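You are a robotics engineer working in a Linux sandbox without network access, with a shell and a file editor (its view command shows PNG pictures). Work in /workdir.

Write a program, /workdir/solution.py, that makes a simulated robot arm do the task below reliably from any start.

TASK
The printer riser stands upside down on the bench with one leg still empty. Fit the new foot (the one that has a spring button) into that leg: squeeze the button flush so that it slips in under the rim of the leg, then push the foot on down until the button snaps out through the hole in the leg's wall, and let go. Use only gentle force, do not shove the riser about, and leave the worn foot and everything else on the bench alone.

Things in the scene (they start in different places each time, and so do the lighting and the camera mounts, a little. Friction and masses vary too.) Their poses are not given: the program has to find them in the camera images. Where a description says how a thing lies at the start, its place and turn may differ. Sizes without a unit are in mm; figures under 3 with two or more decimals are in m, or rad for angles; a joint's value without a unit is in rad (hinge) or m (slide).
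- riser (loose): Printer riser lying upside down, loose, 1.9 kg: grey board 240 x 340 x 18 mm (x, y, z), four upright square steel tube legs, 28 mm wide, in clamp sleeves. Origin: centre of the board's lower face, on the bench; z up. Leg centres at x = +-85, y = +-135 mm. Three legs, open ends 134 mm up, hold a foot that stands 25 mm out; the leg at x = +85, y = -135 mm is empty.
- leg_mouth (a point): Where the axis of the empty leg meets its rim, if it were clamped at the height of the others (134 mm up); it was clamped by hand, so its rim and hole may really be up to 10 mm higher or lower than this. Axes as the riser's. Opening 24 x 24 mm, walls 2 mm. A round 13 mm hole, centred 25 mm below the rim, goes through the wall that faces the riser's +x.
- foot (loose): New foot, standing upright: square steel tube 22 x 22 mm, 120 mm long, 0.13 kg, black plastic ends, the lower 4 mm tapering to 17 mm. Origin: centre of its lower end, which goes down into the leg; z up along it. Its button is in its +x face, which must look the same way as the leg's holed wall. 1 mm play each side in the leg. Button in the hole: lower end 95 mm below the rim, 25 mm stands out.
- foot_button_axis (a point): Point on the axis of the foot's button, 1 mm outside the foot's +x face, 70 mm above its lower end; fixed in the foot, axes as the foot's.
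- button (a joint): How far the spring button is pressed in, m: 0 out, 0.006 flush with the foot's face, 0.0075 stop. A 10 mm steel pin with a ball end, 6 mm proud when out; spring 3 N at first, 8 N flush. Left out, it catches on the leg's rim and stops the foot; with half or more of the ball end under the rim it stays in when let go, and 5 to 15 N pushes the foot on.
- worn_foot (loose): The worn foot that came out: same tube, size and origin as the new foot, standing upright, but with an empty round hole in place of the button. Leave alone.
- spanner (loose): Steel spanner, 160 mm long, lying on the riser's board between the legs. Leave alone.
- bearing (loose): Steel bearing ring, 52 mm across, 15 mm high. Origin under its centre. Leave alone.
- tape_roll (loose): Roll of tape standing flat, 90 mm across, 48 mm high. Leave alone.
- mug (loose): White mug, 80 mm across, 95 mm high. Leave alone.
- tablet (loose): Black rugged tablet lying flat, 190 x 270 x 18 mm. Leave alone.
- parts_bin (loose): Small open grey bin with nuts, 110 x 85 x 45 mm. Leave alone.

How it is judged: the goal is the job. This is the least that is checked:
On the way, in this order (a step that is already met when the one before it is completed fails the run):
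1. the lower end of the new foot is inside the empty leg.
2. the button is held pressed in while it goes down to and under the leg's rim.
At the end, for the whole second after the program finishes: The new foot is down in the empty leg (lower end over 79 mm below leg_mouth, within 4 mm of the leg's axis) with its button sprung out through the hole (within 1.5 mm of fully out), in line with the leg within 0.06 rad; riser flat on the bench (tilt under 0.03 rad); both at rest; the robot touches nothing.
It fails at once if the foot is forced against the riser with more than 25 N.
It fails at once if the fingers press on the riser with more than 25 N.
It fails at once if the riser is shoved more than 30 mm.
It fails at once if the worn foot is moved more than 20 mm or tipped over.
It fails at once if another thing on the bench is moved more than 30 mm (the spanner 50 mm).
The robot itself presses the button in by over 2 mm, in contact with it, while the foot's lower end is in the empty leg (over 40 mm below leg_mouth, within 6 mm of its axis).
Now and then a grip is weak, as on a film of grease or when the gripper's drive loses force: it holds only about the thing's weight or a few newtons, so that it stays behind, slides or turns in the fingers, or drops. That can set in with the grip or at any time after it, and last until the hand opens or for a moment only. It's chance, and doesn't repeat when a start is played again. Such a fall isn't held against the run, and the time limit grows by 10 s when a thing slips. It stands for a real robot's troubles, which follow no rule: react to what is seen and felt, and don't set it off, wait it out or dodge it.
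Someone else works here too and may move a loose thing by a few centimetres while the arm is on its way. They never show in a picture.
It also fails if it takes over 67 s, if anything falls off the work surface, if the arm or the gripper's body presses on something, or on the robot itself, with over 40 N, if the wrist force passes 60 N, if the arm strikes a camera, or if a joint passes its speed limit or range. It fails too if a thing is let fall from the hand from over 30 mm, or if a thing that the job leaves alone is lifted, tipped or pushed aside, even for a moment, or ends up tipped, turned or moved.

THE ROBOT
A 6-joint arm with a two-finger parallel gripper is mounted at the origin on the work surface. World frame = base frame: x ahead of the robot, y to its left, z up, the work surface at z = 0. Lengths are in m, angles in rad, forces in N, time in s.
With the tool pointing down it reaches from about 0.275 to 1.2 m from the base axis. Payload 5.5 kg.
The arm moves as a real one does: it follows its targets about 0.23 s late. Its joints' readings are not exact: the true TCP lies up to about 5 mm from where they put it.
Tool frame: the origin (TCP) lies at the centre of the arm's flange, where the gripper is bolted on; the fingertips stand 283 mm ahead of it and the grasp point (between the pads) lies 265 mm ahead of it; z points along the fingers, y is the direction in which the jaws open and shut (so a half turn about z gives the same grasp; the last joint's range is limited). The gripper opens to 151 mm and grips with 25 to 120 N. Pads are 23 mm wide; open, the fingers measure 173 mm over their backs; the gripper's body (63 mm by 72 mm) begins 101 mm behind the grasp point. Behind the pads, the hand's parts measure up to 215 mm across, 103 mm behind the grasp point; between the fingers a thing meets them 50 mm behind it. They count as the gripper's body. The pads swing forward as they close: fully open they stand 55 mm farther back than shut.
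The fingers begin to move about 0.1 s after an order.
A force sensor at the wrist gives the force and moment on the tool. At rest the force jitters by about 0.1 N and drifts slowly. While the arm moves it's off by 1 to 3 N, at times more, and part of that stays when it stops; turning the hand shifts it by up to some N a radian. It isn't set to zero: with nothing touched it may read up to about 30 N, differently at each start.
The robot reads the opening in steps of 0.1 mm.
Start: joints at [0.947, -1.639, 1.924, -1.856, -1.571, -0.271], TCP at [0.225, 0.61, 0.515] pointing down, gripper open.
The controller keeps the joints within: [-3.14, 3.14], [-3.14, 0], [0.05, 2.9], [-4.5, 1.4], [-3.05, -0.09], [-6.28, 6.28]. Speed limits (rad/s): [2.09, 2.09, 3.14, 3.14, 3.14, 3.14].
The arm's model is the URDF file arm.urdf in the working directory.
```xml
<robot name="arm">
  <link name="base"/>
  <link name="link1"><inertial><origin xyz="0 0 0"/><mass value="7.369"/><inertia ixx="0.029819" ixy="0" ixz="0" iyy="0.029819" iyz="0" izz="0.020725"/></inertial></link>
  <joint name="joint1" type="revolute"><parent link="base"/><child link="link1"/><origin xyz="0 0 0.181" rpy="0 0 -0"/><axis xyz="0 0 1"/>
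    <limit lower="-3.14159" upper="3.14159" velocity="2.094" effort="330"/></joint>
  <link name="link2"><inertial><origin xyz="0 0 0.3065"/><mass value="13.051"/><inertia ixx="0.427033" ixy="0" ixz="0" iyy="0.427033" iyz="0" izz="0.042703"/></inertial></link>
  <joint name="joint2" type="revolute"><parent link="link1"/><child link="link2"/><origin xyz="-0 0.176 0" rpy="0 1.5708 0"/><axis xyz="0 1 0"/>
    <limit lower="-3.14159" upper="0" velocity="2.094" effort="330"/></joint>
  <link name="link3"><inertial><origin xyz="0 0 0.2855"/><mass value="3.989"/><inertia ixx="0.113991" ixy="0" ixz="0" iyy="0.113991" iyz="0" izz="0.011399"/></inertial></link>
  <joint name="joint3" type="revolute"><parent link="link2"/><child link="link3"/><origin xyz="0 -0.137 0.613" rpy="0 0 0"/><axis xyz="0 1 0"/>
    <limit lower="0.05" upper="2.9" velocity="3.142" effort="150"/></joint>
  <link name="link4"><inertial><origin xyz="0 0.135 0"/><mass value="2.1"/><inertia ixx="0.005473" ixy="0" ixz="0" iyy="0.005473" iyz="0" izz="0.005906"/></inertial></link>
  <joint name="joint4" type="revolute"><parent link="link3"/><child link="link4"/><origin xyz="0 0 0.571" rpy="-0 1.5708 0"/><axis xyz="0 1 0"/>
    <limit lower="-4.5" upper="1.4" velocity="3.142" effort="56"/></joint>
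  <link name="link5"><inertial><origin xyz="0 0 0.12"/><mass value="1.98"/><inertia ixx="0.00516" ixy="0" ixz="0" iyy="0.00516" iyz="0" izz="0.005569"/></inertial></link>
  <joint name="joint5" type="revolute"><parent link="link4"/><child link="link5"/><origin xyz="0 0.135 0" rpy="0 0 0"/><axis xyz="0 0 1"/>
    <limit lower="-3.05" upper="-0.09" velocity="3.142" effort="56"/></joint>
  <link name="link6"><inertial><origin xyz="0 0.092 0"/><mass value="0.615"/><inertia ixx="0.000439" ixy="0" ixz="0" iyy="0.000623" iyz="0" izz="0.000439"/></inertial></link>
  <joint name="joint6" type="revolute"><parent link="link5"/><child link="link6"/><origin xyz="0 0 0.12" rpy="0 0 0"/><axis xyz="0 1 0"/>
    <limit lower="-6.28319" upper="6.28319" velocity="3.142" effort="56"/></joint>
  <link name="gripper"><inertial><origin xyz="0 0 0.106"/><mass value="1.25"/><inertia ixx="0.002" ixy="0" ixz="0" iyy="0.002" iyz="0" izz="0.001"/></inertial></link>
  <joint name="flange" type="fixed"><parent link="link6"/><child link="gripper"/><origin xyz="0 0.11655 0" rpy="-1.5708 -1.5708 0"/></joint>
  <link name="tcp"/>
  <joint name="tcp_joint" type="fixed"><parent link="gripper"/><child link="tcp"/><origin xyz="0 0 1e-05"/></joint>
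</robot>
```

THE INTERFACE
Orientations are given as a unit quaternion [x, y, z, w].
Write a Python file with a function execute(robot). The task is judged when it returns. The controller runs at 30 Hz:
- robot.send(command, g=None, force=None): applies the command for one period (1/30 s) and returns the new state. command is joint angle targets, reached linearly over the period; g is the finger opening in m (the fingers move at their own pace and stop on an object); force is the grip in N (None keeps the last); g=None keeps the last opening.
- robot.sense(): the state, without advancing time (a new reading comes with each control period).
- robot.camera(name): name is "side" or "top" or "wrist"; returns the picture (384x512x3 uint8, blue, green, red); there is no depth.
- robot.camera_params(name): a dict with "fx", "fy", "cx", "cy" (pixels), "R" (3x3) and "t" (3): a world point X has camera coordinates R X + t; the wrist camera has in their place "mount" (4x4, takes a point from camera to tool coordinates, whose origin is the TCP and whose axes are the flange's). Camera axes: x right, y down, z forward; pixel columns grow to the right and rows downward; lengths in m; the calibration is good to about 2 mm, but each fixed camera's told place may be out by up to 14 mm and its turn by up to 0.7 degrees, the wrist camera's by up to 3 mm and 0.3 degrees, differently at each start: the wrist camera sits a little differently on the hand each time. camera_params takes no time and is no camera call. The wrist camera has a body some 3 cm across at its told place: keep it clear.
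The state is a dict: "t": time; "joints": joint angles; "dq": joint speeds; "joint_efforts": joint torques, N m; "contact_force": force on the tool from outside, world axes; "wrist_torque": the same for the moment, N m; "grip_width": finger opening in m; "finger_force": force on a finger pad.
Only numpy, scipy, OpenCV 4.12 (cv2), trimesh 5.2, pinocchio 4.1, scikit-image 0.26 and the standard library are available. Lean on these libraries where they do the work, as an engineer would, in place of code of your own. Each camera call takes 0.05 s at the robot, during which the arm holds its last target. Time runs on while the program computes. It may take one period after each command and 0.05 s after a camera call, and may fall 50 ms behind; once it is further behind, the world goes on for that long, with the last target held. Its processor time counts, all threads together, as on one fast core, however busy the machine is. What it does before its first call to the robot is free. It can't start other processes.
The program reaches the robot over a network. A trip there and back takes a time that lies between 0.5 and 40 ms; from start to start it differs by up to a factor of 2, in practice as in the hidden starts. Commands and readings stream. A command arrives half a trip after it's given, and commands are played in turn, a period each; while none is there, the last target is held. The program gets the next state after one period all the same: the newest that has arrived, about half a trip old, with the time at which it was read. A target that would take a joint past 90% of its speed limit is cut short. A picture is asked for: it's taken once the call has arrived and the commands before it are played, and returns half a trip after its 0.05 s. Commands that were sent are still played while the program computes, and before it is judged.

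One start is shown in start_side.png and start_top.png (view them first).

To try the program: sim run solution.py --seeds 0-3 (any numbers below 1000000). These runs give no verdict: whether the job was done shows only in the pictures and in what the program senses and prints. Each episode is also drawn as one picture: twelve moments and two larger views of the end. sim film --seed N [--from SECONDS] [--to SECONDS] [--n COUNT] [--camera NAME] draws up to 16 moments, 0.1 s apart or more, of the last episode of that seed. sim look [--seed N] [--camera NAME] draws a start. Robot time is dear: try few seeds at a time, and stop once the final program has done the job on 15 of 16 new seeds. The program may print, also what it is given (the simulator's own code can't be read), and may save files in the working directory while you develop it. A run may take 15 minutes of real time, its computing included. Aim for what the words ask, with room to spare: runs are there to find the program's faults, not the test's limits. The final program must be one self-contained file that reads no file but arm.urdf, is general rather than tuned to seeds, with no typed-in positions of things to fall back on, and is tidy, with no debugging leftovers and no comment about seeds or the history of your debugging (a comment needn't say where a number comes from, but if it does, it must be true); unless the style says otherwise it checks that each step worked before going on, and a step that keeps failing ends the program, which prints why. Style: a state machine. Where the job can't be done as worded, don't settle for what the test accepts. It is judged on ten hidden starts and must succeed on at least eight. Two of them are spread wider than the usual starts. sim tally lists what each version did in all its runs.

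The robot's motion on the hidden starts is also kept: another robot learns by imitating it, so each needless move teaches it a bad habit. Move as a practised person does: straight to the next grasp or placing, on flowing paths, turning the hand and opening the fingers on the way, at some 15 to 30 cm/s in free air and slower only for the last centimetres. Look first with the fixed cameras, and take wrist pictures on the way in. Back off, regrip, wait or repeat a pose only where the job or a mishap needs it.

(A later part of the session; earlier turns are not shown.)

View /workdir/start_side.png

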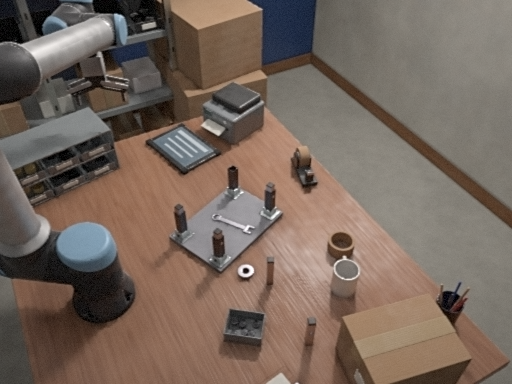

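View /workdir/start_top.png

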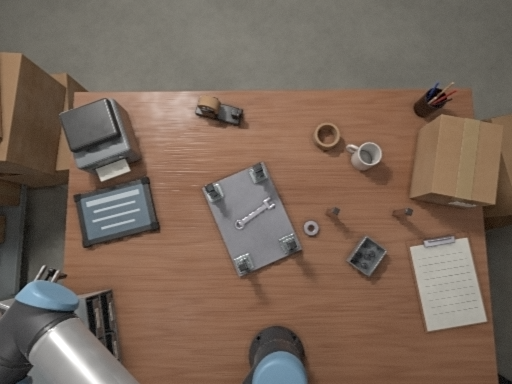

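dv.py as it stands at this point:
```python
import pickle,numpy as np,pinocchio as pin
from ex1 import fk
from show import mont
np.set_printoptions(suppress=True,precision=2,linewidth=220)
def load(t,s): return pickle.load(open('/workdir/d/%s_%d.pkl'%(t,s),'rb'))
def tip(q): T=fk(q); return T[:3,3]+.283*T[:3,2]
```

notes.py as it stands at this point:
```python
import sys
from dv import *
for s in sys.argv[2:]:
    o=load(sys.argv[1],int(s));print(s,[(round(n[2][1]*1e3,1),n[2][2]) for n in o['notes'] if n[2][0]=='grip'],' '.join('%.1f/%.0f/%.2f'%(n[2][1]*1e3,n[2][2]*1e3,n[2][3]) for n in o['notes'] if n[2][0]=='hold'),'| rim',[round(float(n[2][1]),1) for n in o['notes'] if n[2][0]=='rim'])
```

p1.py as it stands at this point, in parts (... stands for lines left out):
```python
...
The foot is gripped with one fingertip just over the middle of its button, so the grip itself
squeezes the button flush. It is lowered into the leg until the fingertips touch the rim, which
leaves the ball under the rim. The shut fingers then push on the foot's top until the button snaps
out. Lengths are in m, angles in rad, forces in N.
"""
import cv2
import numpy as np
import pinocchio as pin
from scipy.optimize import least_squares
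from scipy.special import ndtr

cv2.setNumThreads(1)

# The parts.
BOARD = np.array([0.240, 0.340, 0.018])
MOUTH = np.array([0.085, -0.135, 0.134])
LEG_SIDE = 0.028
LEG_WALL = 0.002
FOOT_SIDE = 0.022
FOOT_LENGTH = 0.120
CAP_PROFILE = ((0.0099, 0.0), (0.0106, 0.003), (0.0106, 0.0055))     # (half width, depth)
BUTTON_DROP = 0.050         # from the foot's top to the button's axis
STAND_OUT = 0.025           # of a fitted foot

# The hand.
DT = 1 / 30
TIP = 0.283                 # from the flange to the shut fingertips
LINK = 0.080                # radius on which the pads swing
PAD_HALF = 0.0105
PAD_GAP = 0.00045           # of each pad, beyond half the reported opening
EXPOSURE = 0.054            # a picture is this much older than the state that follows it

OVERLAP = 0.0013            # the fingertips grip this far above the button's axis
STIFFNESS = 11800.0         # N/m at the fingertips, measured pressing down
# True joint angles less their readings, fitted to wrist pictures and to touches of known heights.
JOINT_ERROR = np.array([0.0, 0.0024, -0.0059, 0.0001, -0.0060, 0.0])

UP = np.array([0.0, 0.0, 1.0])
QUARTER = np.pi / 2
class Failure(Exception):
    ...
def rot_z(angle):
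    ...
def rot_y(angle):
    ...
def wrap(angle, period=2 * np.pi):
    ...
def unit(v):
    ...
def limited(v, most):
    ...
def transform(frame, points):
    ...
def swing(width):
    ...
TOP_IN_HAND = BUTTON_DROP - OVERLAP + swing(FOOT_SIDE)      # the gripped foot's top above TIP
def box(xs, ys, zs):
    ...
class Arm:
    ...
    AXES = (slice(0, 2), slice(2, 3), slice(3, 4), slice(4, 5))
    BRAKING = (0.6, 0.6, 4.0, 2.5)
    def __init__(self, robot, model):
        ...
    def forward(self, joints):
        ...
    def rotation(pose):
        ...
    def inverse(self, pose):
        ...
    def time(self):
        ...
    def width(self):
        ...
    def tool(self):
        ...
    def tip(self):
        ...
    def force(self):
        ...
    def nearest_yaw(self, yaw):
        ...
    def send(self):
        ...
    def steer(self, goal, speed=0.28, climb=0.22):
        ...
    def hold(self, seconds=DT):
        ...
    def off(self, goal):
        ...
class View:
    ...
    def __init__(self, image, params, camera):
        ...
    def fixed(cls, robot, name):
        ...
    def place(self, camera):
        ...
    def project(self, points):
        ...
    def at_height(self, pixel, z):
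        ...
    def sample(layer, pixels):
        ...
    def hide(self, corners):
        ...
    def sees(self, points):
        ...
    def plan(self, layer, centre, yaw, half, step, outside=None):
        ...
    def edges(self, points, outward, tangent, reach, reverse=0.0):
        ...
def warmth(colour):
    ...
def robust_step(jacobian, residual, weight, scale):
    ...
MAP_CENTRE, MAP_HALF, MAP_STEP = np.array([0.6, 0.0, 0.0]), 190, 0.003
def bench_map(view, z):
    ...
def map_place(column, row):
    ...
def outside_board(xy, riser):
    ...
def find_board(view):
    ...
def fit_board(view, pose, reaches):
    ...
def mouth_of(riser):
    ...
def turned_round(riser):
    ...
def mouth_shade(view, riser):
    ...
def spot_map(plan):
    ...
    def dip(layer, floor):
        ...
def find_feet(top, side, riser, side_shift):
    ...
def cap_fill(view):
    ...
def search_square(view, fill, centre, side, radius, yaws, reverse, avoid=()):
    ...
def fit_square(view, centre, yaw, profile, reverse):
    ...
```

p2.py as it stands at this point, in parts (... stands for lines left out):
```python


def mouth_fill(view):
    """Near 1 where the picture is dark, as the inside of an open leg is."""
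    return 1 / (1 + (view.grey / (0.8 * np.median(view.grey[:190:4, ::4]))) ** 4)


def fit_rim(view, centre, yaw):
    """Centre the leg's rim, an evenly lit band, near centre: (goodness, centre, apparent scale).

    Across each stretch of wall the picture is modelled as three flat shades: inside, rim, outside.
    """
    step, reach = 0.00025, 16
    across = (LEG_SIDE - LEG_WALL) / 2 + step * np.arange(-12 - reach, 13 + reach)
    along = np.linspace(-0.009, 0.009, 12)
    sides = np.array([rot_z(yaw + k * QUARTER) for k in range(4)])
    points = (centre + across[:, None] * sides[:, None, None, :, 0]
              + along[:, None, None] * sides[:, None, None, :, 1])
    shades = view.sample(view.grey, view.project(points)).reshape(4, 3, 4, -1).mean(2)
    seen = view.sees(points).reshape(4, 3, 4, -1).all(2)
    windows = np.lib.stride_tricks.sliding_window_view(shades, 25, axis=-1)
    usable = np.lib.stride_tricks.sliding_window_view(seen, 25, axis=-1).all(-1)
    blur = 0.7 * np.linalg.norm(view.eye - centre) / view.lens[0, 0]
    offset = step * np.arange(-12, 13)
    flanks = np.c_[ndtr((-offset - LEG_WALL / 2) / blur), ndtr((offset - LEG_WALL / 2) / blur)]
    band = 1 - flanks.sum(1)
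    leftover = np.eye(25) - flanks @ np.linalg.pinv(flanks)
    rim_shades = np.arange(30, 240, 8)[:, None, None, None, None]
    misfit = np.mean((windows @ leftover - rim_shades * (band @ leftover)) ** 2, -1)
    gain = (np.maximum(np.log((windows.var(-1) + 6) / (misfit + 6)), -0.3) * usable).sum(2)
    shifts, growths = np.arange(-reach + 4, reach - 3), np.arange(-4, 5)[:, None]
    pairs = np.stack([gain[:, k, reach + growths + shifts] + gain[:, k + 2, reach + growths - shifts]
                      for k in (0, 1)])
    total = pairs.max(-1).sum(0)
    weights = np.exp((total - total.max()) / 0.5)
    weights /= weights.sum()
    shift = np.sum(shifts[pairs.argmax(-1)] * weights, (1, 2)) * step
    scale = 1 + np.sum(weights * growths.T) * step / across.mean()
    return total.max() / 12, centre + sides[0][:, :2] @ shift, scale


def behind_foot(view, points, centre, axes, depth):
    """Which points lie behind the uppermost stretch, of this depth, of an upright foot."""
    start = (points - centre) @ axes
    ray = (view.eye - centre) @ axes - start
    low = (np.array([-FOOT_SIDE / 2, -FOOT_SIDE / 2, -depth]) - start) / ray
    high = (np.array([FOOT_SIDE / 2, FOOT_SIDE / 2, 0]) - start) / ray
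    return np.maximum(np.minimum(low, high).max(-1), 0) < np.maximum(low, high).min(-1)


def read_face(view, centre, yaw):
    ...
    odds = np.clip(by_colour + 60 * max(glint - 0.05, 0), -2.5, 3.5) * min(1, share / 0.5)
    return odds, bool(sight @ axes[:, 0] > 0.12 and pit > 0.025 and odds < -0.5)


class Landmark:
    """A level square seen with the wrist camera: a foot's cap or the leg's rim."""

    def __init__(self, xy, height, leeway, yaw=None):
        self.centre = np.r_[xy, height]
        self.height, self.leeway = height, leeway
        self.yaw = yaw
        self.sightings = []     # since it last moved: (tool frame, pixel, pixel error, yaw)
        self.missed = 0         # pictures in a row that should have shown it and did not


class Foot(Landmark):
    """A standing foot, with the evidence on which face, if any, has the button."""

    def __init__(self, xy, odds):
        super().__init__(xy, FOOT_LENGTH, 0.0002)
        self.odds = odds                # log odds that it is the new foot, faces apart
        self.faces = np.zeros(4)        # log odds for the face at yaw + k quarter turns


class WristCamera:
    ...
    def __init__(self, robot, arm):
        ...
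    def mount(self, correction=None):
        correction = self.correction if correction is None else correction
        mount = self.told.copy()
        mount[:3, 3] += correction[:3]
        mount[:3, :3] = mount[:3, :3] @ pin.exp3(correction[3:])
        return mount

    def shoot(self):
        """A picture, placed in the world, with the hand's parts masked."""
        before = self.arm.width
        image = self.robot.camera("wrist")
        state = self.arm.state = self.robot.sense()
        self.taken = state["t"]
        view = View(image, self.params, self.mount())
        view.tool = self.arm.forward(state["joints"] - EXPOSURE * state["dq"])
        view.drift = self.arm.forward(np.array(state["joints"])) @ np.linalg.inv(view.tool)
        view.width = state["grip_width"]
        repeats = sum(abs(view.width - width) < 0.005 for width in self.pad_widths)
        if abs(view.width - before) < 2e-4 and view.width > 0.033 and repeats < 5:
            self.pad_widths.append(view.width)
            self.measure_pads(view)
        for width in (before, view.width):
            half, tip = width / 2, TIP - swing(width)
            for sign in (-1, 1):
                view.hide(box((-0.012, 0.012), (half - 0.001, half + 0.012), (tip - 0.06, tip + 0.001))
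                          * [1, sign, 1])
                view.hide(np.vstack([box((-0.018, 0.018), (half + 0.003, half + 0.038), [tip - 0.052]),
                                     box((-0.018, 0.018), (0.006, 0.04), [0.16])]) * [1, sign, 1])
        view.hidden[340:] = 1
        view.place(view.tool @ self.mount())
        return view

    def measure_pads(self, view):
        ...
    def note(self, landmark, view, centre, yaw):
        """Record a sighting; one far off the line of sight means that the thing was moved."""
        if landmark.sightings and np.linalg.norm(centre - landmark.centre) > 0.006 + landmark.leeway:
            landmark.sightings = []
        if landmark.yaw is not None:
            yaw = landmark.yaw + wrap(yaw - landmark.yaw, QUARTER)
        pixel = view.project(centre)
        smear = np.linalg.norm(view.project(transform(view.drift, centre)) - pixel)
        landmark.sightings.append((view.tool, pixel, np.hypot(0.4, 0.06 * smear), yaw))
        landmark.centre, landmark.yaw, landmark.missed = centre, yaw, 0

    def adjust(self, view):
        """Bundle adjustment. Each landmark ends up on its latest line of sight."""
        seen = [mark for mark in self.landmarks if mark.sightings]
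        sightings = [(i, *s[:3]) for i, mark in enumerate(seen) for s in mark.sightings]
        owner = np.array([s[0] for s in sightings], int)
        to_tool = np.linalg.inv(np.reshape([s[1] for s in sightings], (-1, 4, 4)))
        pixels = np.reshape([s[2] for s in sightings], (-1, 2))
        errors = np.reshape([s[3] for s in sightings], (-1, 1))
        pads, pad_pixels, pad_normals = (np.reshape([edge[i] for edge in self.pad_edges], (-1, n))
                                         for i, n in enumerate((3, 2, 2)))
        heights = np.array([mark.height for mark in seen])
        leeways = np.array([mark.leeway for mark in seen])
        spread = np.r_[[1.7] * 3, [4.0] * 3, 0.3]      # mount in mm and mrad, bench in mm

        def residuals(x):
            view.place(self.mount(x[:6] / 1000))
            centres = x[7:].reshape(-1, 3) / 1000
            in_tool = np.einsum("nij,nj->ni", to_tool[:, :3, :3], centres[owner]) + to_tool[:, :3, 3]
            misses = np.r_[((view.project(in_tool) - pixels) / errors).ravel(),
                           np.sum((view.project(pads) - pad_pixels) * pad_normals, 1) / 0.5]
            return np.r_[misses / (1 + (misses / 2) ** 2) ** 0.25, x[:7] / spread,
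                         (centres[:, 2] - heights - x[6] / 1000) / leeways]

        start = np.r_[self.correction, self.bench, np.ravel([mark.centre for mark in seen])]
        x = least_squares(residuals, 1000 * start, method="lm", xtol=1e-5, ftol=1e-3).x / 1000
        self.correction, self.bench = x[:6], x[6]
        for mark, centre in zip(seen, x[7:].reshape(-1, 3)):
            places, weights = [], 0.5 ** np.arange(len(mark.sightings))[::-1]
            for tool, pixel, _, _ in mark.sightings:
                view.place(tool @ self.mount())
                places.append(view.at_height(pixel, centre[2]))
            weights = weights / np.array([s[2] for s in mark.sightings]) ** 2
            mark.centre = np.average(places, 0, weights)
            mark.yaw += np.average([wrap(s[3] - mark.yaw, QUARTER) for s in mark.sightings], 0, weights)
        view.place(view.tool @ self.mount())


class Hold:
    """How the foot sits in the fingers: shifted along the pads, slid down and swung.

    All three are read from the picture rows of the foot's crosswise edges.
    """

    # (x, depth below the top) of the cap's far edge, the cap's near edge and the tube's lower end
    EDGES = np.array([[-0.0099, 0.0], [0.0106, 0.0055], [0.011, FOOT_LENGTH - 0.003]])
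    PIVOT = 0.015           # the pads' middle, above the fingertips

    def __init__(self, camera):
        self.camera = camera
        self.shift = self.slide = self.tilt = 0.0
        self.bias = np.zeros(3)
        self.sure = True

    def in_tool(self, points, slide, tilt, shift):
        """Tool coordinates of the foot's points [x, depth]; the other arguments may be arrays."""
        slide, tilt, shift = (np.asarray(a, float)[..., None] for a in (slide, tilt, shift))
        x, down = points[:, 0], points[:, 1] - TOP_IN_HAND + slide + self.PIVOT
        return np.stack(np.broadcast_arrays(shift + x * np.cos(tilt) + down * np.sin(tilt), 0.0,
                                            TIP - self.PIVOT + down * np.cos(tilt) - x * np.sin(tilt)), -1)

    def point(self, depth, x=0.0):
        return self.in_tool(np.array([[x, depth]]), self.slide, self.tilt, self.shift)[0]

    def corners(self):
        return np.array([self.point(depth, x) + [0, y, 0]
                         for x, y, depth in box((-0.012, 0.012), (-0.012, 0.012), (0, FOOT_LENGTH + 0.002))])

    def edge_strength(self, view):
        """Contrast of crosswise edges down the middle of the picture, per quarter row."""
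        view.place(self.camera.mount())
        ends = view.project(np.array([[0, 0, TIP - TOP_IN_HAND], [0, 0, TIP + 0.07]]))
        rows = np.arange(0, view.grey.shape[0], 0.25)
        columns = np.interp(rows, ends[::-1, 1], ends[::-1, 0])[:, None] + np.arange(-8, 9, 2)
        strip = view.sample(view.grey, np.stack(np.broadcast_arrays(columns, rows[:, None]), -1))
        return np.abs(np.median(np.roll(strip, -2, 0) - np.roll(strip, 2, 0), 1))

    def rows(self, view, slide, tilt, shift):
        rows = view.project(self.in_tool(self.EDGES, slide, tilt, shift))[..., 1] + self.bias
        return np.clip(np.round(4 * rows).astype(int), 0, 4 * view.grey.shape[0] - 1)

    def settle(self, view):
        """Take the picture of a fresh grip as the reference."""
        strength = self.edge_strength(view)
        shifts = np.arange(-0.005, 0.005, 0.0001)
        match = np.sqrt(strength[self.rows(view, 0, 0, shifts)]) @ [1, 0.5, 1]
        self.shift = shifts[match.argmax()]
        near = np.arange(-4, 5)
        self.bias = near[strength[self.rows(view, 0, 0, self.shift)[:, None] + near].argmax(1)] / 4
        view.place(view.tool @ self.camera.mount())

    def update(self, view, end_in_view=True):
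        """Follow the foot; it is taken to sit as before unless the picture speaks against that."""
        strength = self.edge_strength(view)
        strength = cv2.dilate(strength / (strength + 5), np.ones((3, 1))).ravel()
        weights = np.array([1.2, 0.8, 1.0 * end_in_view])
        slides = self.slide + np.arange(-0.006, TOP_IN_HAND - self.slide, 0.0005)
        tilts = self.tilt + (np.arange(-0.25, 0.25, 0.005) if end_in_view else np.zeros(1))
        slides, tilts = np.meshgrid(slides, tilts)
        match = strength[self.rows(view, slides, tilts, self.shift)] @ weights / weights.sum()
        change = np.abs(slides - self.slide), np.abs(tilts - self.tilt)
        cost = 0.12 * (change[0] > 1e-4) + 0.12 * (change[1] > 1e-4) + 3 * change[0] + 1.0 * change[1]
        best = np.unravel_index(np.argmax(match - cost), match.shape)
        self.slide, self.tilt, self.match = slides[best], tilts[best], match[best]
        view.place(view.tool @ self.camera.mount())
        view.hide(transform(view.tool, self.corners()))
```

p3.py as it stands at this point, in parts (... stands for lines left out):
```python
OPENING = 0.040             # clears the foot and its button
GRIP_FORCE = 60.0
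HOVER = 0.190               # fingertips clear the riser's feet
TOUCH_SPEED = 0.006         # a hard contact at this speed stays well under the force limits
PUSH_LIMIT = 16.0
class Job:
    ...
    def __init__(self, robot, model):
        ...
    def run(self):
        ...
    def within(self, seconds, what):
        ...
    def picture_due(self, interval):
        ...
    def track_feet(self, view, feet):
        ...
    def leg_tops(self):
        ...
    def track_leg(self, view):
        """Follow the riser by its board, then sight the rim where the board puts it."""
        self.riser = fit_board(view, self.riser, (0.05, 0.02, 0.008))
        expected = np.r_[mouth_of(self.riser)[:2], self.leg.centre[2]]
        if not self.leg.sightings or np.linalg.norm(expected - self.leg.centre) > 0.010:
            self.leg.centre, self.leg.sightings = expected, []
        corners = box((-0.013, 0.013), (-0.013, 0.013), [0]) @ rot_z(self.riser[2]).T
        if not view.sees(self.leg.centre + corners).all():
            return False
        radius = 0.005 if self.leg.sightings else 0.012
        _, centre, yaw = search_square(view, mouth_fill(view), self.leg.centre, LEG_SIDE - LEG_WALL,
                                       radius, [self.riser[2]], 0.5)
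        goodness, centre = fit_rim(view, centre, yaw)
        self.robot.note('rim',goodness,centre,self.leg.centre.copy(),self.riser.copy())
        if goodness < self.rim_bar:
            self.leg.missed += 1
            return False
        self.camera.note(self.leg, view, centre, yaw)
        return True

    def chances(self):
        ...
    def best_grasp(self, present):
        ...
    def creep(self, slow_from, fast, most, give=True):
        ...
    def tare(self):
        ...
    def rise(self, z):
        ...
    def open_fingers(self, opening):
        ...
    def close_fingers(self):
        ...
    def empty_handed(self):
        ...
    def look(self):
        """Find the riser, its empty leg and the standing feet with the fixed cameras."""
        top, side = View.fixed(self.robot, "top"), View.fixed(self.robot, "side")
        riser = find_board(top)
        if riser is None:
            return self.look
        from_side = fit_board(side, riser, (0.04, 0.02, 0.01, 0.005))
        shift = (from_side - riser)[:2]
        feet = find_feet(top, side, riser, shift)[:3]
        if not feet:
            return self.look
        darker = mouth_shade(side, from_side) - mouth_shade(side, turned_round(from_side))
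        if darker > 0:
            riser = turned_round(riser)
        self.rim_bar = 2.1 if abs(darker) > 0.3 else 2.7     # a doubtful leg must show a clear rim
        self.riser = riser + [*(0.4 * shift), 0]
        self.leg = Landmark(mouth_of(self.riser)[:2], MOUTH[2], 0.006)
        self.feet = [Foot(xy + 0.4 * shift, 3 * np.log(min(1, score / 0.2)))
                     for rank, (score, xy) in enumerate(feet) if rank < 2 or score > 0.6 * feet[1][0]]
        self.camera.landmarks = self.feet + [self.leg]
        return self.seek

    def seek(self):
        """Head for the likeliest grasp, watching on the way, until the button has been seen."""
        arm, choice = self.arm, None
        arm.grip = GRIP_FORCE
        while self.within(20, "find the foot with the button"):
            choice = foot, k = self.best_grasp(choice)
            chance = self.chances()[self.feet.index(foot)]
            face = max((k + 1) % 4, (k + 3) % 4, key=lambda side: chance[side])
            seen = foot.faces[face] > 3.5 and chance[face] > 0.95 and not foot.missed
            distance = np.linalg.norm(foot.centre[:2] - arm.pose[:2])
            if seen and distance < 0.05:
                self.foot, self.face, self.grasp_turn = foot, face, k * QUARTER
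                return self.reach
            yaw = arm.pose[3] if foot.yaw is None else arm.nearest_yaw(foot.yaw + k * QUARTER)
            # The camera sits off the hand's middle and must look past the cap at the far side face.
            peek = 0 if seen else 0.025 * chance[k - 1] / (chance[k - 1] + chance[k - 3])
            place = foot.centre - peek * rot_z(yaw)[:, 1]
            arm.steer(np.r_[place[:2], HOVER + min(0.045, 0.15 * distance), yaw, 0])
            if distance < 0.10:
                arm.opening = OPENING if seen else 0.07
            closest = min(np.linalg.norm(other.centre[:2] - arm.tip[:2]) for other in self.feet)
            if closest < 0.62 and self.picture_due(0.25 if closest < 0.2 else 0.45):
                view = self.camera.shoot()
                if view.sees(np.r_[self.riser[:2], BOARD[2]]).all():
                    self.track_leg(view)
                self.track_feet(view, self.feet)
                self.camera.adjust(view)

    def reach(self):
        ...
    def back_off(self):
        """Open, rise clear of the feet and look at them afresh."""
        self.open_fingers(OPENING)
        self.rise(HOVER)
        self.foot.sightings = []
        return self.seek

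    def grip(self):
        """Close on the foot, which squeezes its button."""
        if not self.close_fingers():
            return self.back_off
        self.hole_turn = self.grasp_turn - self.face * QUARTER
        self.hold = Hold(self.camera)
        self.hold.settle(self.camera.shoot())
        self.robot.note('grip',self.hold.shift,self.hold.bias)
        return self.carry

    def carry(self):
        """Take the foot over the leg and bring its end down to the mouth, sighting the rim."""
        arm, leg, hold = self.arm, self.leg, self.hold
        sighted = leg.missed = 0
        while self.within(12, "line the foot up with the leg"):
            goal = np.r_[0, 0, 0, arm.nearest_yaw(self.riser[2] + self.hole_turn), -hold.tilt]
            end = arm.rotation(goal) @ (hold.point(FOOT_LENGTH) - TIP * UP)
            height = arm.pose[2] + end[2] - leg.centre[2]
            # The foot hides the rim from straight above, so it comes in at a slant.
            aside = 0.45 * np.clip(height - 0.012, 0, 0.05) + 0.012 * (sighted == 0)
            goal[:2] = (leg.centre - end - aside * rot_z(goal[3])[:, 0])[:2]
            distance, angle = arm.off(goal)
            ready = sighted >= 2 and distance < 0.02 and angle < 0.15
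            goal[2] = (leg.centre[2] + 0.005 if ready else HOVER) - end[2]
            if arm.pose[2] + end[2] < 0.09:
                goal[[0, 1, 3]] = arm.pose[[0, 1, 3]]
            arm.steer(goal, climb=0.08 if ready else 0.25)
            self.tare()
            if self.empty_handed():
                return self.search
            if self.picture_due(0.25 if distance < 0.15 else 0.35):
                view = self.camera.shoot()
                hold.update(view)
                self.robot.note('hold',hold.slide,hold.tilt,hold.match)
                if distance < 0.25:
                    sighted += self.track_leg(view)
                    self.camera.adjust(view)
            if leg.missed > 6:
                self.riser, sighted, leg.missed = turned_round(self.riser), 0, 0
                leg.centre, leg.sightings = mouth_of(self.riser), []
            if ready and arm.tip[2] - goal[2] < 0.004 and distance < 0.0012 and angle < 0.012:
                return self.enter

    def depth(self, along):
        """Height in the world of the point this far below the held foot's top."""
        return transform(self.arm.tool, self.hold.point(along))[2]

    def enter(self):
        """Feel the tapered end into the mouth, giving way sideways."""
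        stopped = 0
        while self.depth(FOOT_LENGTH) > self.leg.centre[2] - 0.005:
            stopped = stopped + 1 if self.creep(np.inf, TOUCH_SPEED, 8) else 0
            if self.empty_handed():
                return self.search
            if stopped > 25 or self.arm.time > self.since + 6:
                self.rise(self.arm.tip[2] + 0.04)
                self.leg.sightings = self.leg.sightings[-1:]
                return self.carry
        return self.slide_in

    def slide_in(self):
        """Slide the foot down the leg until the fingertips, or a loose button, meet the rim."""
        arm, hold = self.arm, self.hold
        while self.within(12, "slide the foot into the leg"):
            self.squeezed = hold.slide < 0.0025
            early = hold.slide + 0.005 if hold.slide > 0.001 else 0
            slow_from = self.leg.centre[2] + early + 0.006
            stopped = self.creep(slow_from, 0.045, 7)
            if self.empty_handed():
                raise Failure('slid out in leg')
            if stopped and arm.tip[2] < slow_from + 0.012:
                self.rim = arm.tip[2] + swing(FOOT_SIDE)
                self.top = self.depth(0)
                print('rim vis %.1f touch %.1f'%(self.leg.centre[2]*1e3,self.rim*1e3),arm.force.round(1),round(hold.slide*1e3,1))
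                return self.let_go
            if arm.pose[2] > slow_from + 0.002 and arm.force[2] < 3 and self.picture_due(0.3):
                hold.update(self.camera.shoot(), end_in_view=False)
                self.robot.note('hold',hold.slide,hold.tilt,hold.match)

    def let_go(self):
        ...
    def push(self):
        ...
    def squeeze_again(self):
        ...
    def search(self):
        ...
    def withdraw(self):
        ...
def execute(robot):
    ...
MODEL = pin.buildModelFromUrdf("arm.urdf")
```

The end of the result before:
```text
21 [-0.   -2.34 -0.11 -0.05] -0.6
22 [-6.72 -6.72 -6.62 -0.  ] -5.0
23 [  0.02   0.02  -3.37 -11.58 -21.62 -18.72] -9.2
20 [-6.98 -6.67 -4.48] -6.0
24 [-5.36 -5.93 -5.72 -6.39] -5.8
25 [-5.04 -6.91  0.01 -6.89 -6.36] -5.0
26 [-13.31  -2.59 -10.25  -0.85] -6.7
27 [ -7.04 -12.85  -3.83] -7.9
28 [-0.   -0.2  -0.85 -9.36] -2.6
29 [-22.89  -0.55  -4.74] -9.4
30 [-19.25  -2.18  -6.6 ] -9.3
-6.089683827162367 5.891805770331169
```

```bash
cd /workdir; cat > t19.py <<'E'
from dv import *
import cv2,itertools
exec(open('p1.py').read()+open('p2.py').read())
TR={('b',21):136.9,('b',22):133.4,('b',23):137.3,('d',20):132.5,('d',24):135.6,('d',25):124.4,('d',26):140.7,('d',27):143,('d',28):125.4,('d',29):127,('d',30):140.1}
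D={}
for (t,s),z in TR.items():
    o=load(t,s);P=o['params']['wrist'];N=[n for n in o['notes'] if n[2][0]=='rim'];k0=[n for n in o['notes'] if n[2][0]=='grip'][0][1]
    def mk(k):
        p=o['pics'][k];tool=fk(p['b']['joints']-.054*p['b']['dq']+JOINT_ERROR);v=View(p['im'],P,tool@P['mount']);v.tool=tool
        v.hide(transform(tool,box((-.013,.013),(-.014,.014),(.233,.357))));v.hidden[200:]=1;return v
    v=mk(N[-1][1]-1);c0=N[-1][2][2].copy();c0[:2]+=(v.eye-c0)[:2]/(v.eye-c0)[2]*(z/1e3-c0[2]);c0[2]=z/1e3;y=N[-1][2][4][2]
    g=np.linspace(-.013,.013,5);L=[]
    for k in range(k0,len(o['pics'])):
        v=mk(k);f=v.sees(c0+box(g,g,[0])@rot_z(y).T).mean()
        if f>.5 and v.eye[2]-z/1e3>.29 and o['pics'][k]['b']['grip_width']>.015: L.append((v,f))
    D[s]=(L,c0,y,N[-1][2][4])
def fit(view,centre,yaw,B,floor,gam,g0,gs,nw):
    step, reach = 0.00025, 16
    across = .013 + step * np.arange(-nw - reach, nw+1 + reach)
    along = np.linspace(-0.009, 0.009, 12)
    sides = np.array([rot_z(yaw + k * QUARTER) for k in range(4)])
    points = (centre + across[:, None] * sides[:, None, None, :, 0] + along[:, None, None] * sides[:, None, None, :, 1])
    f=lambda x:100*(np.maximum(x,0)/100)**gam/gam
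    shades = f(view.sample(view.grey, view.project(points))).reshape(4, 3, 4, -1).mean(2)
    seen = view.sees(points).reshape(4, 3, 4, -1).all(2);n=2*nw+1
    windows = np.lib.stride_tricks.sliding_window_view(shades, n, axis=-1)
    usable = np.lib.stride_tricks.sliding_window_view(seen, n, axis=-1).all(-1)
    blur = B * np.linalg.norm(view.eye - centre) / view.lens[0, 0]
    offset = step * np.arange(-nw, nw+1)
    flanks = np.c_[ndtr((-offset - LEG_WALL / 2) / blur), ndtr((offset - LEG_WALL / 2) / blur)]
    band = 1 - flanks.sum(1)
    leftover = np.eye(n) - flanks @ np.linalg.pinv(flanks)
    rim_shades = f(np.arange(30, 240, 6))[:, None, None, None, None]
    misfit = np.mean((windows @ leftover - rim_shades * (band @ leftover)) ** 2, -1)
    gain = (np.maximum(np.log((windows.var(-1) + floor) / (misfit + floor)), -0.3) * usable).sum(2)
    shifts, growths = np.arange(-reach + 4, reach - 3), np.arange(-4, 5)[:, None]
    pairs = np.stack([gain[:, k, reach + growths + shifts] + gain[:, k + 2, reach + growths - shifts] for k in (0, 1)])
    total = pairs.max(-1).sum(0)-.5*((growths.T-g0)/gs)**2
    weights = np.exp((total - total.max()) / 0.5);weights /= weights.sum()
    return centre + sides[0][:, :2] @ (np.sum(shifts[pairs.argmax(-1)] * weights, (1, 2)) * step),total.max()/12
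def ev(par,show=False):
    E=[];Z=[]
    for s,(L,c0,y,ri) in D.items():
        C=np.array([fit(v,c0,y,*par)[0] for v,f in L]);e=(C-np.median(C,0))[:,:2]*1e3;E+=list(np.linalg.norm(e,axis=1))
        t=np.array([(v.eye-c0)[:2]/(v.eye-c0)[2] for v,f in L]);t-=t.mean(0);dz=-(t*(e-e.mean(0))).sum()/(t*t).sum();Z.append(dz)
        if show: print(s,round(dz,1),[(round(float(f),1),x.round(1).tolist()) for (v,f),x in zip(L,e)], 'board',((mouth_of(ri)-np.median(C,0))@rot_z(y))[:2]*1e3)
    return np.sqrt(np.mean(np.square(E))),np.sqrt(np.mean(np.square(Z))),np.mean(Z)
if __name__=='__main__':
  R=[(np.round(ev(p),2).tolist(),p) for p in itertools.product([.5,.7,1.],[6,30],[1,2.2],[-1],[.3,1],[10,14])]
  for r in sorted(R)[:14]+sorted(R)[-3:]:print(r)
  ev(sorted(R)[0][1],True)
E
OMP_NUM_THREADS=1 python3 t19.py
```

```text
([1.0, 5.64, -1.04], (0.5, 30, 1, -1, 1, 14))
([1.05, 6.24, -0.78], (0.5, 30, 2.2, -1, 1, 14))
([1.08, 5.85, -1.2], (0.7, 30, 1, -1, 1, 14))
([1.1, 5.76, -0.96], (0.5, 30, 1, -1, 0.3, 14))
([1.12, 6.07, -1.74], (0.5, 30, 2.2, -1, 1, 10))
([1.13, 5.02, -1.45], (0.5, 30, 1, -1, 1, 10))
([1.13, 6.05, -0.88], (0.7, 6, 1, -1, 1, 14))
([1.14, 5.91, -1.21], (0.7, 30, 1, -1, 0.3, 14))
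([1.14, 6.04, -0.9], (0.7, 6, 1, -1, 0.3, 14))
([1.14, 6.09, -1.27], (0.5, 30, 2.2, -1, 0.3, 10))
([1.14, 6.55, -0.92], (0.5, 30, 2.2, -1, 0.3, 14))
([1.15, 6.05, -0.69], (0.5, 6, 1, -1, 1, 14))
([1.15, 6.12, -0.62], (0.5, 6, 1, -1, 0.3, 14))
([1.15, 6.67, -1.05], (0.7, 30, 2.2, -1, 1, 14))
([1.39, 5.85, -1.41], (1.0, 6, 1, -1, 1, 10))
([1.45, 7.03, -1.42], (1.0, 6, 2.2, -1, 0.3, 10))
([1.46, 6.9, -1.48], (1.0, 6, 2.2, -1, 1, 10))
21 -7.0 [(0.6, [1.4, -1.9]), (1.0, [0.1, -0.1]), (1.0, [-0.1, 0.1]), (1.0, [-0.3, 0.2])] board [0.73 0.47]
22 -5.5 [(1.0, [0.5, -1.7]), (1.0, [0.2, -0.1]), (1.0, [-0.3, 0.4]), (1.0, [-0.2, 0.1])] board [-0.76  1.39]
23 5.9 [(1.0, [-0.7, 0.2]), (1.0, [0.1, 0.0]), (1.0, [0.0, -1.0])] board [ 3.07 -4.6 ]
20 -2.3 [(0.6, [1.1, -1.2]), (1.0, [0.7, 0.1]), (1.0, [0.0, 0.0]), (1.0, [-0.2, -0.3]), (0.6, [-0.3, 0.0])] board [ 0.02 -2.27]
24 -5.3 [(1.0, [0.7, -1.4]), (1.0, [0.3, -0.3]), (1.0, [-0.3, 0.3]), (1.0, [-0.6, 0.8])] board [-2.66  2.11]
25 -2.4 [(1.0, [0.7, -0.2]), (1.0, [-0.1, 0.2]), (1.0, [-0.0, -0.3]), (0.8, [0.0, 0.5])] board [-1.87 -3.92]
26 2.1 [(1.0, [1.9, 0.2]), (1.0, [0.2, -0.2]), (1.0, [-0.2, 0.5]), (1.0, [-0.2, -0.5])] board [-2.13 -3.8 ]
27 -1.7 [(0.6, [-0.1, -0.0]), (1.0, [-2.2, -0.6]), (1.0, [0.1, 0.0]), (1.0, [0.0, 0.3]), (0.6, [0.0, 0.8])] board [ 3.31 -1.21]
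28 -6.5 [(0.8, [2.0, -1.9]), (1.0, [1.1, -0.6]), (1.0, [-0.0, 0.2]), (1.0, [-0.1, 0.0]), (0.8, [0.0, 0.2])] board [-1.87  2.56]
29 12.1 [(1.0, [0.5, 1.1]), (1.0, [-0.0, 0.8]), (1.0, [0.0, -0.8]), (0.6, [-0.5, -0.8])] board [-0.09 -2.72]
30 -0.8 [(1.0, [1.6, -0.7]), (1.0, [0.2, 1.0]), (1.0, [-0.2, 0.2]), (0.8, [-0.4, -0.2])] board [-0.41 -2.92]
```

```bash
cd /workdir; python3 - <<'E'
s=open('t19.py').read()
s=s.replace("tool=fk(p['b']['joints']-.054*p['b']['dq']+JOINT_ERROR)","a=o['log'][p['n']-1][3];b=p['b'];GAP.append(round(b['t']-a['t'],3));tool=fk(CubicHermiteSpline([a['t'],b['t']],[a['joints'],b['joints']],[a['dq'],b['dq']])(b['t']-float(sys.argv[1]))+JOINT_ERROR)")
s="import sys\nGAP=[]\nfrom scipy.interpolate import CubicHermiteSpline\n"+s
s=s[:s.index("if __name__")]+"print(sys.argv[1],np.unique(GAP,return_counts=True),ev((.5,30,1,-1,1,14),len(sys.argv)>2))\n"
open('t20.py','w').write(s)
E
for d in .042 .046 .05 .054 .058 .064; do OMP_NUM_THREADS=1 python3 t20.py $d & done; wait; python3 t20.py .05 v
```

```text
.064 (array([0.06, 0.07, 0.07, 0.08]), array([ 3, 89, 57, 22])) (np.float64(1.4452723871563664), np.float64(7.904844615204074), np.float64(-5.732883236303065))
.042 (array([0.06, 0.07, 0.07, 0.08]), array([ 3, 89, 57, 22])) (np.float64(1.2570227504257943), np.float64(6.326863047630757), np.float64(4.720648378678614))
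.05 (array([0.06, 0.07, 0.07, 0.08]), array([ 3, 89, 57, 22])) (np.float64(0.840250710551772), np.float64(4.667948400635471), np.float64(1.184920662954646))
.054 (array([0.06, 0.07, 0.07, 0.08]), array([ 3, 89, 57, 22])) (np.float64(1.0694603147495572), np.float64(4.584579537028366), np.float64(-1.3122676904000878))
.058 (array([0.06, 0.07, 0.07, 0.08]), array([ 3, 89, 57, 22])) (np.float64(1.212409963786468), np.float64(5.696371593367264), np.float64(-3.7237218842579765))
.046 (array([0.06, 0.07, 0.07, 0.08]), array([ 3, 89, 57, 22])) (np.float64(1.0689246722926204), np.float64(5.350630143347183), np.float64(3.5248864577255286))
21 -4.4 [(0.6, [1.5, -0.9]), (1.0, [0.0, -0.1]), (1.0, [-0.0, 0.1]), (1.0, [-0.2, 0.4])] board [0.67 0.47]
22 -1.8 [(1.0, [0.7, -0.6]), (1.0, [0.2, 0.2]), (1.0, [-0.2, -0.0]), (1.0, [-0.4, 0.0])] board [-0.91  1.3 ]
23 4.8 [(1.0, [-0.4, 0.3]), (1.0, [0.5, 0.0]), (1.0, [0.0, -1.3])] board [ 3.29 -4.33]
20 0.0 [(0.6, [1.1, -0.2]), (1.0, [0.6, 0.3]), (1.0, [0.0, -0.1]), (1.0, [-0.2, 0.0]), (0.6, [-0.4, 0.2])] board [ 0.22 -2.19]
24 -2.7 [(1.0, [0.3, -0.4]), (1.0, [0.2, -0.2]), (1.0, [-0.2, 0.2]), (1.0, [-0.6, 0.8])] board [-2.56  2.12]
25 -0.5 [(1.0, [0.5, 0.2]), (1.0, [0.1, -0.2]), (1.0, [-0.1, -0.5]), (0.8, [-0.1, 0.3])] board [-1.75 -3.54]
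26 5.1 [(1.0, [2.3, 0.7]), (1.0, [0.4, 0.1]), (1.0, [-0.4, -0.1]), (1.0, [-0.5, -1.1])] board [-2.76 -3.67]
27 1.7 [(0.6, [-0.3, 0.6]), (1.0, [-0.6, -0.6]), (1.0, [0.1, -0.5]), (1.0, [0.0, 0.3]), (0.6, [0.0, 0.0])] board [ 3.37 -0.89]
28 -3.3 [(0.8, [1.9, -0.7]), (1.0, [1.0, -0.2]), (1.0, [0.0, 0.1]), (1.0, [-0.0, 0.3]), (0.8, [-0.2, 0.0])] board [-1.77  2.5 ]
29 11.9 [(1.0, [0.5, 1.0]), (1.0, [-0.0, 0.6]), (1.0, [0.0, -0.6]), (0.6, [-0.6, -0.9])] board [-0.08 -2.59]
30 2.3 [(1.0, [1.7, 0.2]), (1.0, [0.2, 1.0]), (1.0, [-0.2, -0.2]), (0.8, [-0.3, -0.3])] board [-0.49 -2.65]
.05 (array([0.06, 0.07, 0.07, 0.08]), array([ 3, 89, 57, 22])) (np.float64(0.840250710551772), np.float64(4.667948400635471), np.float64(1.184920662954646))
```

```bash
cd /workdir; python3 - <<'E'
s=open('p1.py').read()
s=s.replace("EXPOSURE = 0.054","EXPOSURE = 0.05 ").replace("from scipy.optimize","from scipy.interpolate import CubicHermiteSpline\nfrom scipy.optimize")
open('p1.py','w').write(s)
s=open('p2.py').read()
a=s.index('def fit_rim');b=s.index('def behind_foot')
s=s[:a]+'''def fit_rim(view, centre, yaw):
    """Centre the leg's rim, an evenly lit band, near centre: (goodness of the fit, centre).

    Across each stretch of wall the picture is modelled as three flat shades: inside, rim, outside.
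    """
    step, reach, half = 0.00025, 16, 14
    offset = step * np.arange(-half, half + 1)
    across = (LEG_SIDE - LEG_WALL) / 2 + step * np.arange(-half - reach, half + reach + 1)
    along = np.linspace(-0.009, 0.009, 12)
    sides = np.array([rot_z(yaw + k * QUARTER) for k in range(4)])
    points = (centre + across[:, None] * sides[:, None, None, :, 0]
              + along[:, None, None] * sides[:, None, None, :, 1])
    shades = view.sample(view.grey, view.project(points)).reshape(4, 3, 4, -1).mean(2)
    windows = sliding_window_view(shades, len(offset), axis=-1)
    usable = sliding_window_view(view.sees(points).reshape(4, 3, 4, -1).all(2), len(offset), axis=-1)
    blur = 0.55 * np.linalg.norm(view.eye - centre) / view.lens[0, 0]
    flanks = np.c_[ndtr((-offset - LEG_WALL / 2) / blur), ndtr((offset - LEG_WALL / 2) / blur)]
    leftover = np.eye(len(offset)) - flanks @ np.linalg.pinv(flanks)
    bands = np.arange(30, 240, 8)[:, None, None, None, None] * ((1 - flanks.sum(1)) @ leftover)
    misfit = np.mean((windows @ leftover - bands) ** 2, -1)
    gain = (np.maximum(np.log((windows.var(-1) + 20) / (misfit + 20)), -0.3) * usable.all(-1)).sum(2)
    shifts, growths = np.arange(-reach + 3, reach - 2), np.arange(-3, 2)[:, None]
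    pairs = np.stack([gain[:, k, reach + growths + shifts] + gain[:, k + 2, reach + growths - shifts]
                      for k in (0, 1)])
    total = pairs.max(-1).sum(0) - 0.5 * (growths.T + 1) ** 2
    weights = softmax(2 * total)
    shift = np.sum(shifts[pairs.argmax(-1)] * weights, (1, 2)) * step
    return total.max() / 12, centre + sides[0][:, :2] @ shift


'''+s[b:]
s=s.replace('''        before = self.arm.width
        image = self.robot.camera("wrist")
        state = self.arm.state = self.robot.sense()
        self.taken = state["t"]
        view = View(image, self.params, self.mount())
        view.tool = self.arm.forward(state["joints"] - EXPOSURE * state["dq"])
        view.drift = self.arm.forward(np.array(state["joints"])) @ np.linalg.inv(view.tool)
        view.width = state["grip_width"]
''','''        earlier, before = self.robot.sense(), self.arm.width
        view = View(self.robot.camera("wrist"), self.params, self.mount())
        later = self.arm.state = self.robot.sense()
        self.taken = later["t"]
        path = CubicHermiteSpline(*([earlier[key], later[key]] for key in ("t", "joints", "dq")))
        view.tool = self.arm.forward(path(later["t"] - EXPOSURE))
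        view.drift = self.arm.tool @ np.linalg.inv(view.tool)
        view.width = later["grip_width"]
''')
s=s.replace("np.hypot(0.4, 0.06 * smear)","np.hypot(0.6, 0.06 * smear)")
s=s.replace('''        x = least_squares(residuals, 1000 * start, method="lm", xtol=1e-5, ftol=1e-3).x / 1000
''','''        fit = least_squares(residuals, 1000 * start, method="lm", xtol=1e-5, ftol=1e-3)
        x, doubts = fit.x / 1000, np.sqrt(np.diag(np.linalg.pinv(fit.jac.T @ fit.jac))) / 1000
''').replace('''        for mark, centre in zip(seen, x[7:].reshape(-1, 3)):
''','''        for mark, centre, mark.doubt in zip(seen, x[7:].reshape(-1, 3), doubts[9::3]):
''').replace("weights = [], 0.5 **","weights = [], 0.6 **")
s=s.replace('''        self.yaw = yaw
''','''        self.doubt = leeway     # standard error of the centre's height
        self.yaw = None
''').replace("leeway, yaw=None","leeway")
s=s.replace('''            landmark.sightings = []
''','''            landmark.forget()
''').replace('''did not


class Foot''','''did not

    def forget(self):
        """Drop the sightings of a thing that has moved, keeping what they told of its height."""
        if self.sightings:
            self.height, self.leeway = self.centre[2], min(self.leeway, 1.3 * self.doubt)
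        self.sightings = []


class Foot''')
a=s.index('class Hold')
s=s[:a]+'''class Hold:
    """How the foot sits in the fingers: shifted along the pads, slid down and swung.

    All three are read from the picture rows of the foot's crosswise edges.
    """

    # [x, depth below the top] of the cap's far edge, its near edge, its skirt and the tube's end
    EDGES = np.array([[-0.0099, 0], [0.0099, 0], [0.0108, 0.0065], [0.011, FOOT_LENGTH - 0.003]])
    PIVOT = 0.015           # the pads' middle, above the fingertips

    def __init__(self, camera):
        self.camera = camera
        self.shift = self.slide = self.tilt = 0.0

    def in_tool(self, points, slide, tilt, shift):
        """Tool coordinates of the foot's points [x, depth]; the other arguments may be arrays."""
        slide, tilt, shift = (np.asarray(a, float)[..., None] for a in (slide, tilt, shift))
        x, down = points[:, 0], points[:, 1] - TOP_IN_HAND + slide + self.PIVOT
        along = TIP - self.PIVOT + down * np.cos(tilt) - x * np.sin(tilt)
        return np.stack(np.broadcast_arrays(shift + x * np.cos(tilt) + down * np.sin(tilt), 0.0, along), -1)

    def point(self, depth, x=0.0):
        return self.in_tool(np.array([[x, depth]]), self.slide, self.tilt, self.shift)[0]

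    def matcher(self, view):
        """A function that tells how well a (slide, tilt, shift) fits the cap and the tube's end."""
        view.place(self.camera.mount())
        ends = view.project(np.array([[0, 0, TIP + 0.07], [0, 0, TIP - TOP_IN_HAND]]))
        rows = np.arange(0, view.grey.shape[0], 0.25)
        columns = np.interp(rows, ends[:, 1], ends[:, 0])[:, None] + np.arange(-8, 9, 2)
        strip = view.sample(view.grey, np.stack(np.broadcast_arrays(columns, rows[:, None]), -1))
        slope = np.median(np.roll(strip, -3, 0) - np.roll(strip, 3, 0), 1)
        edge, darkening = np.abs(slope) / (np.abs(slope) + 10), -slope / (np.abs(slope) + 10)
        clutter = np.cumsum(edge ** 2)

        def match(slide, tilt, shift):
            found = view.project(self.in_tool(self.EDGES, slide, tilt, shift))[..., 1]
            far, near, skirt, end = np.clip(np.round(4 * found).astype(int), 60, len(rows) - 1).T
            plain = (clutter[far - 10] - clutter[near + 10] + clutter[skirt - 10] - clutter[skirt - 60])
            return (edge[far] + 0.5 * edge[near] + darkening[skirt] - plain / 40).T, edge[end].T

        return match

    def settle(self, view):
        """Take the picture of a fresh grip as the reference."""
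        shifts = np.arange(-0.005, 0.005, 0.0001)
        cap, _ = self.matcher(view)(0, 0, shifts)
        self.shift = shifts[np.argmax(cap - 60 * np.abs(shifts))]

    def update(self, view, end_in_view=True):
        """Follow the foot, and mask it in the view. Any slip shows as a move of the cap."""
        match = self.matcher(view)
        slides = np.arange(self.slide - 0.002, TOP_IN_HAND, 0.00025)
        cap, _ = match(slides, self.tilt, self.shift)
        self.gap = cap.max() - cap[np.abs(slides - self.slide) < 0.0009].max(),cap.max()
        if cap.max() > cap[np.abs(slides - self.slide) < 0.0009].max() + 0.5:
            turns = np.arange(-0.25, 0.2501, 0.005) if end_in_view else np.zeros(1)
            slides, turns = np.meshgrid(slides, turns)
            cap, end = match(slides, self.tilt + turns, self.shift)
            total = cap + end_in_view * end - 0.35 * (np.abs(turns) > 0.001) - 1.5 * np.abs(turns)
            best = np.unravel_index(total.argmax(), total.shape)
            self.slide, self.tilt = slides[best], self.tilt + turns[best]
        view.hide(np.array([self.point(depth, x) + [0, y, 0] for x, y, depth
                            in box((-0.012, 0.012), (-0.012, 0.012), (0, FOOT_LENGTH + 0.002))]))
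        view.place(view.tool @ self.camera.mount())
'''
open('p2.py','w').write(s)
s=open('p1.py').read()
s=s.replace("from scipy.special import ndtr","from scipy.special import ndtr, softmax").replace("import pinocchio as pin\n","import pinocchio as pin\nfrom numpy.lib.stride_tricks import sliding_window_view\n")
open('p1.py','w').write(s)
s=open('p3.py').read()
s=s.replace("hold.match)","*hold.gap)").replace("self.hold.bias)","0)")
s=s.replace("2.1 if abs(darker) > 0.3 else 2.7","1.6 if abs(darker) > 0.3 else 2.2")
s=s.replace('''            self.leg.centre, self.leg.sightings = expected, []
''','''            self.leg.forget()
            self.leg.centre = expected
''').replace("self.leg.centre) > 0.010","self.leg.centre) > 0.012")
s=s.replace("self.foot.sightings = []","self.foot.forget()")
s=s.replace('''            if closest < 0.62 and self.picture_due(0.25 if closest < 0.2 else 0.45):
                view = self.camera.shoot()
                if view.sees(np.r_[self.riser[:2], BOARD[2]]).all():
''','''            watching = closest < 0.22 or self.camera.faces(self.leg.centre)
            if self.picture_due(0.25 if watching else 1.0):
                view = self.camera.shoot()
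                if view.sees(self.leg.centre).all():
''')
s=s.replace('''            goal[2] = (leg.centre[2] + 0.005 if ready else HOVER) - end[2]''','''            goal[2] = (self.highest_rim() + 0.002 if ready else HOVER) - end[2]''')
s=s.replace("np.clip(height - 0.012, 0, 0.05)","np.clip(height - 0.008, 0, 0.05)").replace("height = arm.pose[2] + end[2] - leg.centre[2]","height = arm.pose[2] + end[2] - self.highest_rim()")
s=s.replace("self.picture_due(0.25 if distance < 0.15 else 0.35)","self.picture_due(0.2 if self.camera.faces(leg.centre) and height > 0.02 else 0.35)")
s=s.replace('''    def depth(self''','''    def highest_rim(self):
        return min(self.leg.centre[2] + 0.001 + 2.5 * self.leg.doubt, MOUTH[2] + 0.011)

    def depth(self''')
s=s.replace("slow_from = self.leg.centre[2] + early + 0.006","slow_from = self.highest_rim() + early + 0.001")
s=s.replace("self.creep(np.inf, TOUCH_SPEED, 8)","self.creep(-np.inf, 0.009, 8)").replace("self.leg.centre[2] - 0.005:","self.leg.centre[2] - 0.003 - self.leg.doubt:")
s=s.replace("print('rim vis %.1f touch %.1f'%(self.leg.centre[2]*1e3,","print('rim vis %.1f +- %.1f touch %.1f'%(self.leg.centre[2]*1e3,self.leg.doubt*1e3,")
open('p3.py','w').write(s)
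s=open('p2.py').read()
s=s.replace('''    def shoot(self):''','''    def faces(self, point):
        """Whether a point is about to be in the part of the picture that the hand leaves free."""
        x, y, z = transform(np.linalg.inv(self.arm.tool @ self.mount()), point)
        return abs(x) < 0.6 * z and -0.5 * z < y < 0.25 * z

    def shoot(self):''')
open('p2.py','w').write(s)
E
cat p1.py p2.py p3.py > v.py
cat > t21.py <<'E'
from dv import *
exec(open('v.py').read())
class C:
    def mount(s): return s.m
for t,ss in (('b',(21,22,23)),('d',(20,24,25,26,27,28,29,30))):
  for s in ss:
    o=load(t,s);k=[n for n in o['notes'] if n[2][0]=='grip'][0][1]-1;P=o['params']['wrist'];c=C();c.m=P['mount'];h=Hold(c)
    def mk(p): v=View(p['im'],P,c.m);v.tool=np.eye(4);return v
    h.settle(mk(o['pics'][k]));r=[];e=[]
    for p in o['pics'][k+1:]:
        if p['b']['grip_width']<.015:break
        h.update(mk(p));r.append('%.1f/%.1f'%h.gap+('!%.1f,%.0f'%(h.slide*1e3,h.tilt*1e3) if h.slide or h.tilt else ''))
        tl=np.arange(-.04,.04,.002);e.append(tl[h.matcher(mk(p))(0,tl,h.shift)[1].argmax()])
    print(s,round(h.shift*1e3,1),'endtilt',np.median(e[2:8]).round(3),*r)
E
python3 t21.py
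```

```text
21 -2.4 endtilt 0.038 1.9/1.3!10.2,0 0.0/1.3!10.2,0 0.0/1.3!10.2,0 0.0/1.2!10.2,0 0.0/1.2!10.2,0 0.0/1.2!10.2,0 0.0/1.1!10.2,0 0.0/1.0!10.2,0 0.0/1.1!10.2,0 0.0/1.1!10.2,0
22 -1.1 endtilt -0.001 1.8/1.9!1.7,-10 0.0/1.9!1.7,-10 0.0/1.9!1.7,-10 0.0/1.2!1.7,-10 0.0/1.8!1.7,-10 0.0/1.7!1.7,-10 0.0/1.8!1.7,-10 0.0/1.9!1.7,-10 0.0/1.7!1.7,-10
23 -0.2 endtilt -0.014 0.0/1.5 0.0/1.3 0.0/1.4 0.0/1.5 0.0/1.7 0.0/1.6 0.0/1.9 0.0/1.9
20 -0.7 endtilt -0.008 0.0/1.8 0.0/1.4 0.0/1.4 0.0/1.7 0.0/1.8 0.0/1.8 0.0/1.9 0.0/1.8 0.0/1.8 0.0/1.5 0.0/1.6 0.0/1.6 0.0/1.5 0.0/1.7 0.0/1.7 0.0/1.7 0.0/1.7 0.0/1.7
24 4.9 endtilt -0.018 0.0/1.8 0.0/1.9 0.0/1.9 0.0/1.9 0.0/1.9 0.0/1.5 0.0/1.9 0.0/1.9 0.0/1.9 0.0/1.9 0.0/1.9 0.0/2.0 0.0/2.0 0.0/2.0 0.0/1.9
25 -0.9 endtilt -0.006 0.0/1.9 0.0/1.9 0.0/1.9 0.0/1.7 0.0/1.8 0.0/1.9 0.0/1.9 0.0/1.9 0.0/1.9 0.0/1.9 0.0/1.9 0.0/1.9 0.0/1.9 0.0/1.9 0.0/1.9
26 -2.1 endtilt -0.02 0.0/2.0 0.0/2.0 0.0/2.0 0.0/1.5 0.0/2.0 0.0/1.5 0.0/1.4 0.0/1.3 0.0/1.3 0.0/1.8 0.0/1.7 0.0/1.8 0.0/1.7 0.0/1.9 0.0/1.8
27 2.6 endtilt -0.019 0.0/1.5 0.0/1.7 0.0/1.9 0.0/1.8 0.0/2.0 0.0/2.0 0.0/2.0 0.0/1.9 0.0/1.9 0.0/2.0 0.0/2.0 0.0/2.0 0.0/2.0 0.0/2.0 0.0/2.0 0.0/2.0
28 3.6 endtilt -0.014 0.0/1.9 0.0/1.9 0.0/1.9 0.0/1.9 0.0/1.9 0.0/1.9 0.0/1.8 0.0/1.9 0.0/1.9 0.0/1.9 0.0/1.8 0.0/1.9 0.0/1.9 0.0/1.9 0.0/1.9
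29 -0.9 endtilt -0.014 0.0/1.9 0.0/1.8 0.0/1.8 0.0/1.6 0.0/1.8 0.0/1.9 0.0/1.9 0.0/1.9 0.0/1.9 0.0/1.9 0.0/1.9 0.0/1.9 0.0/1.9 0.0/1.9 0.0/1.9 0.0/1.9 0.0/1.9 0.0/1.9 0.0/1.9
30 -0.1 endtilt -0.016 0.0/2.0 0.0/1.9 0.0/1.9 0.0/1.9 0.0/2.0 0.0/2.0 0.0/1.9 0.0/2.0 0.0/2.0 0.0/2.0 0.0/2.0 0.0/2.0 0.0/2.0 0.0/2.0 0.0/2.0 0.0/2.0 0.0/2.0
```

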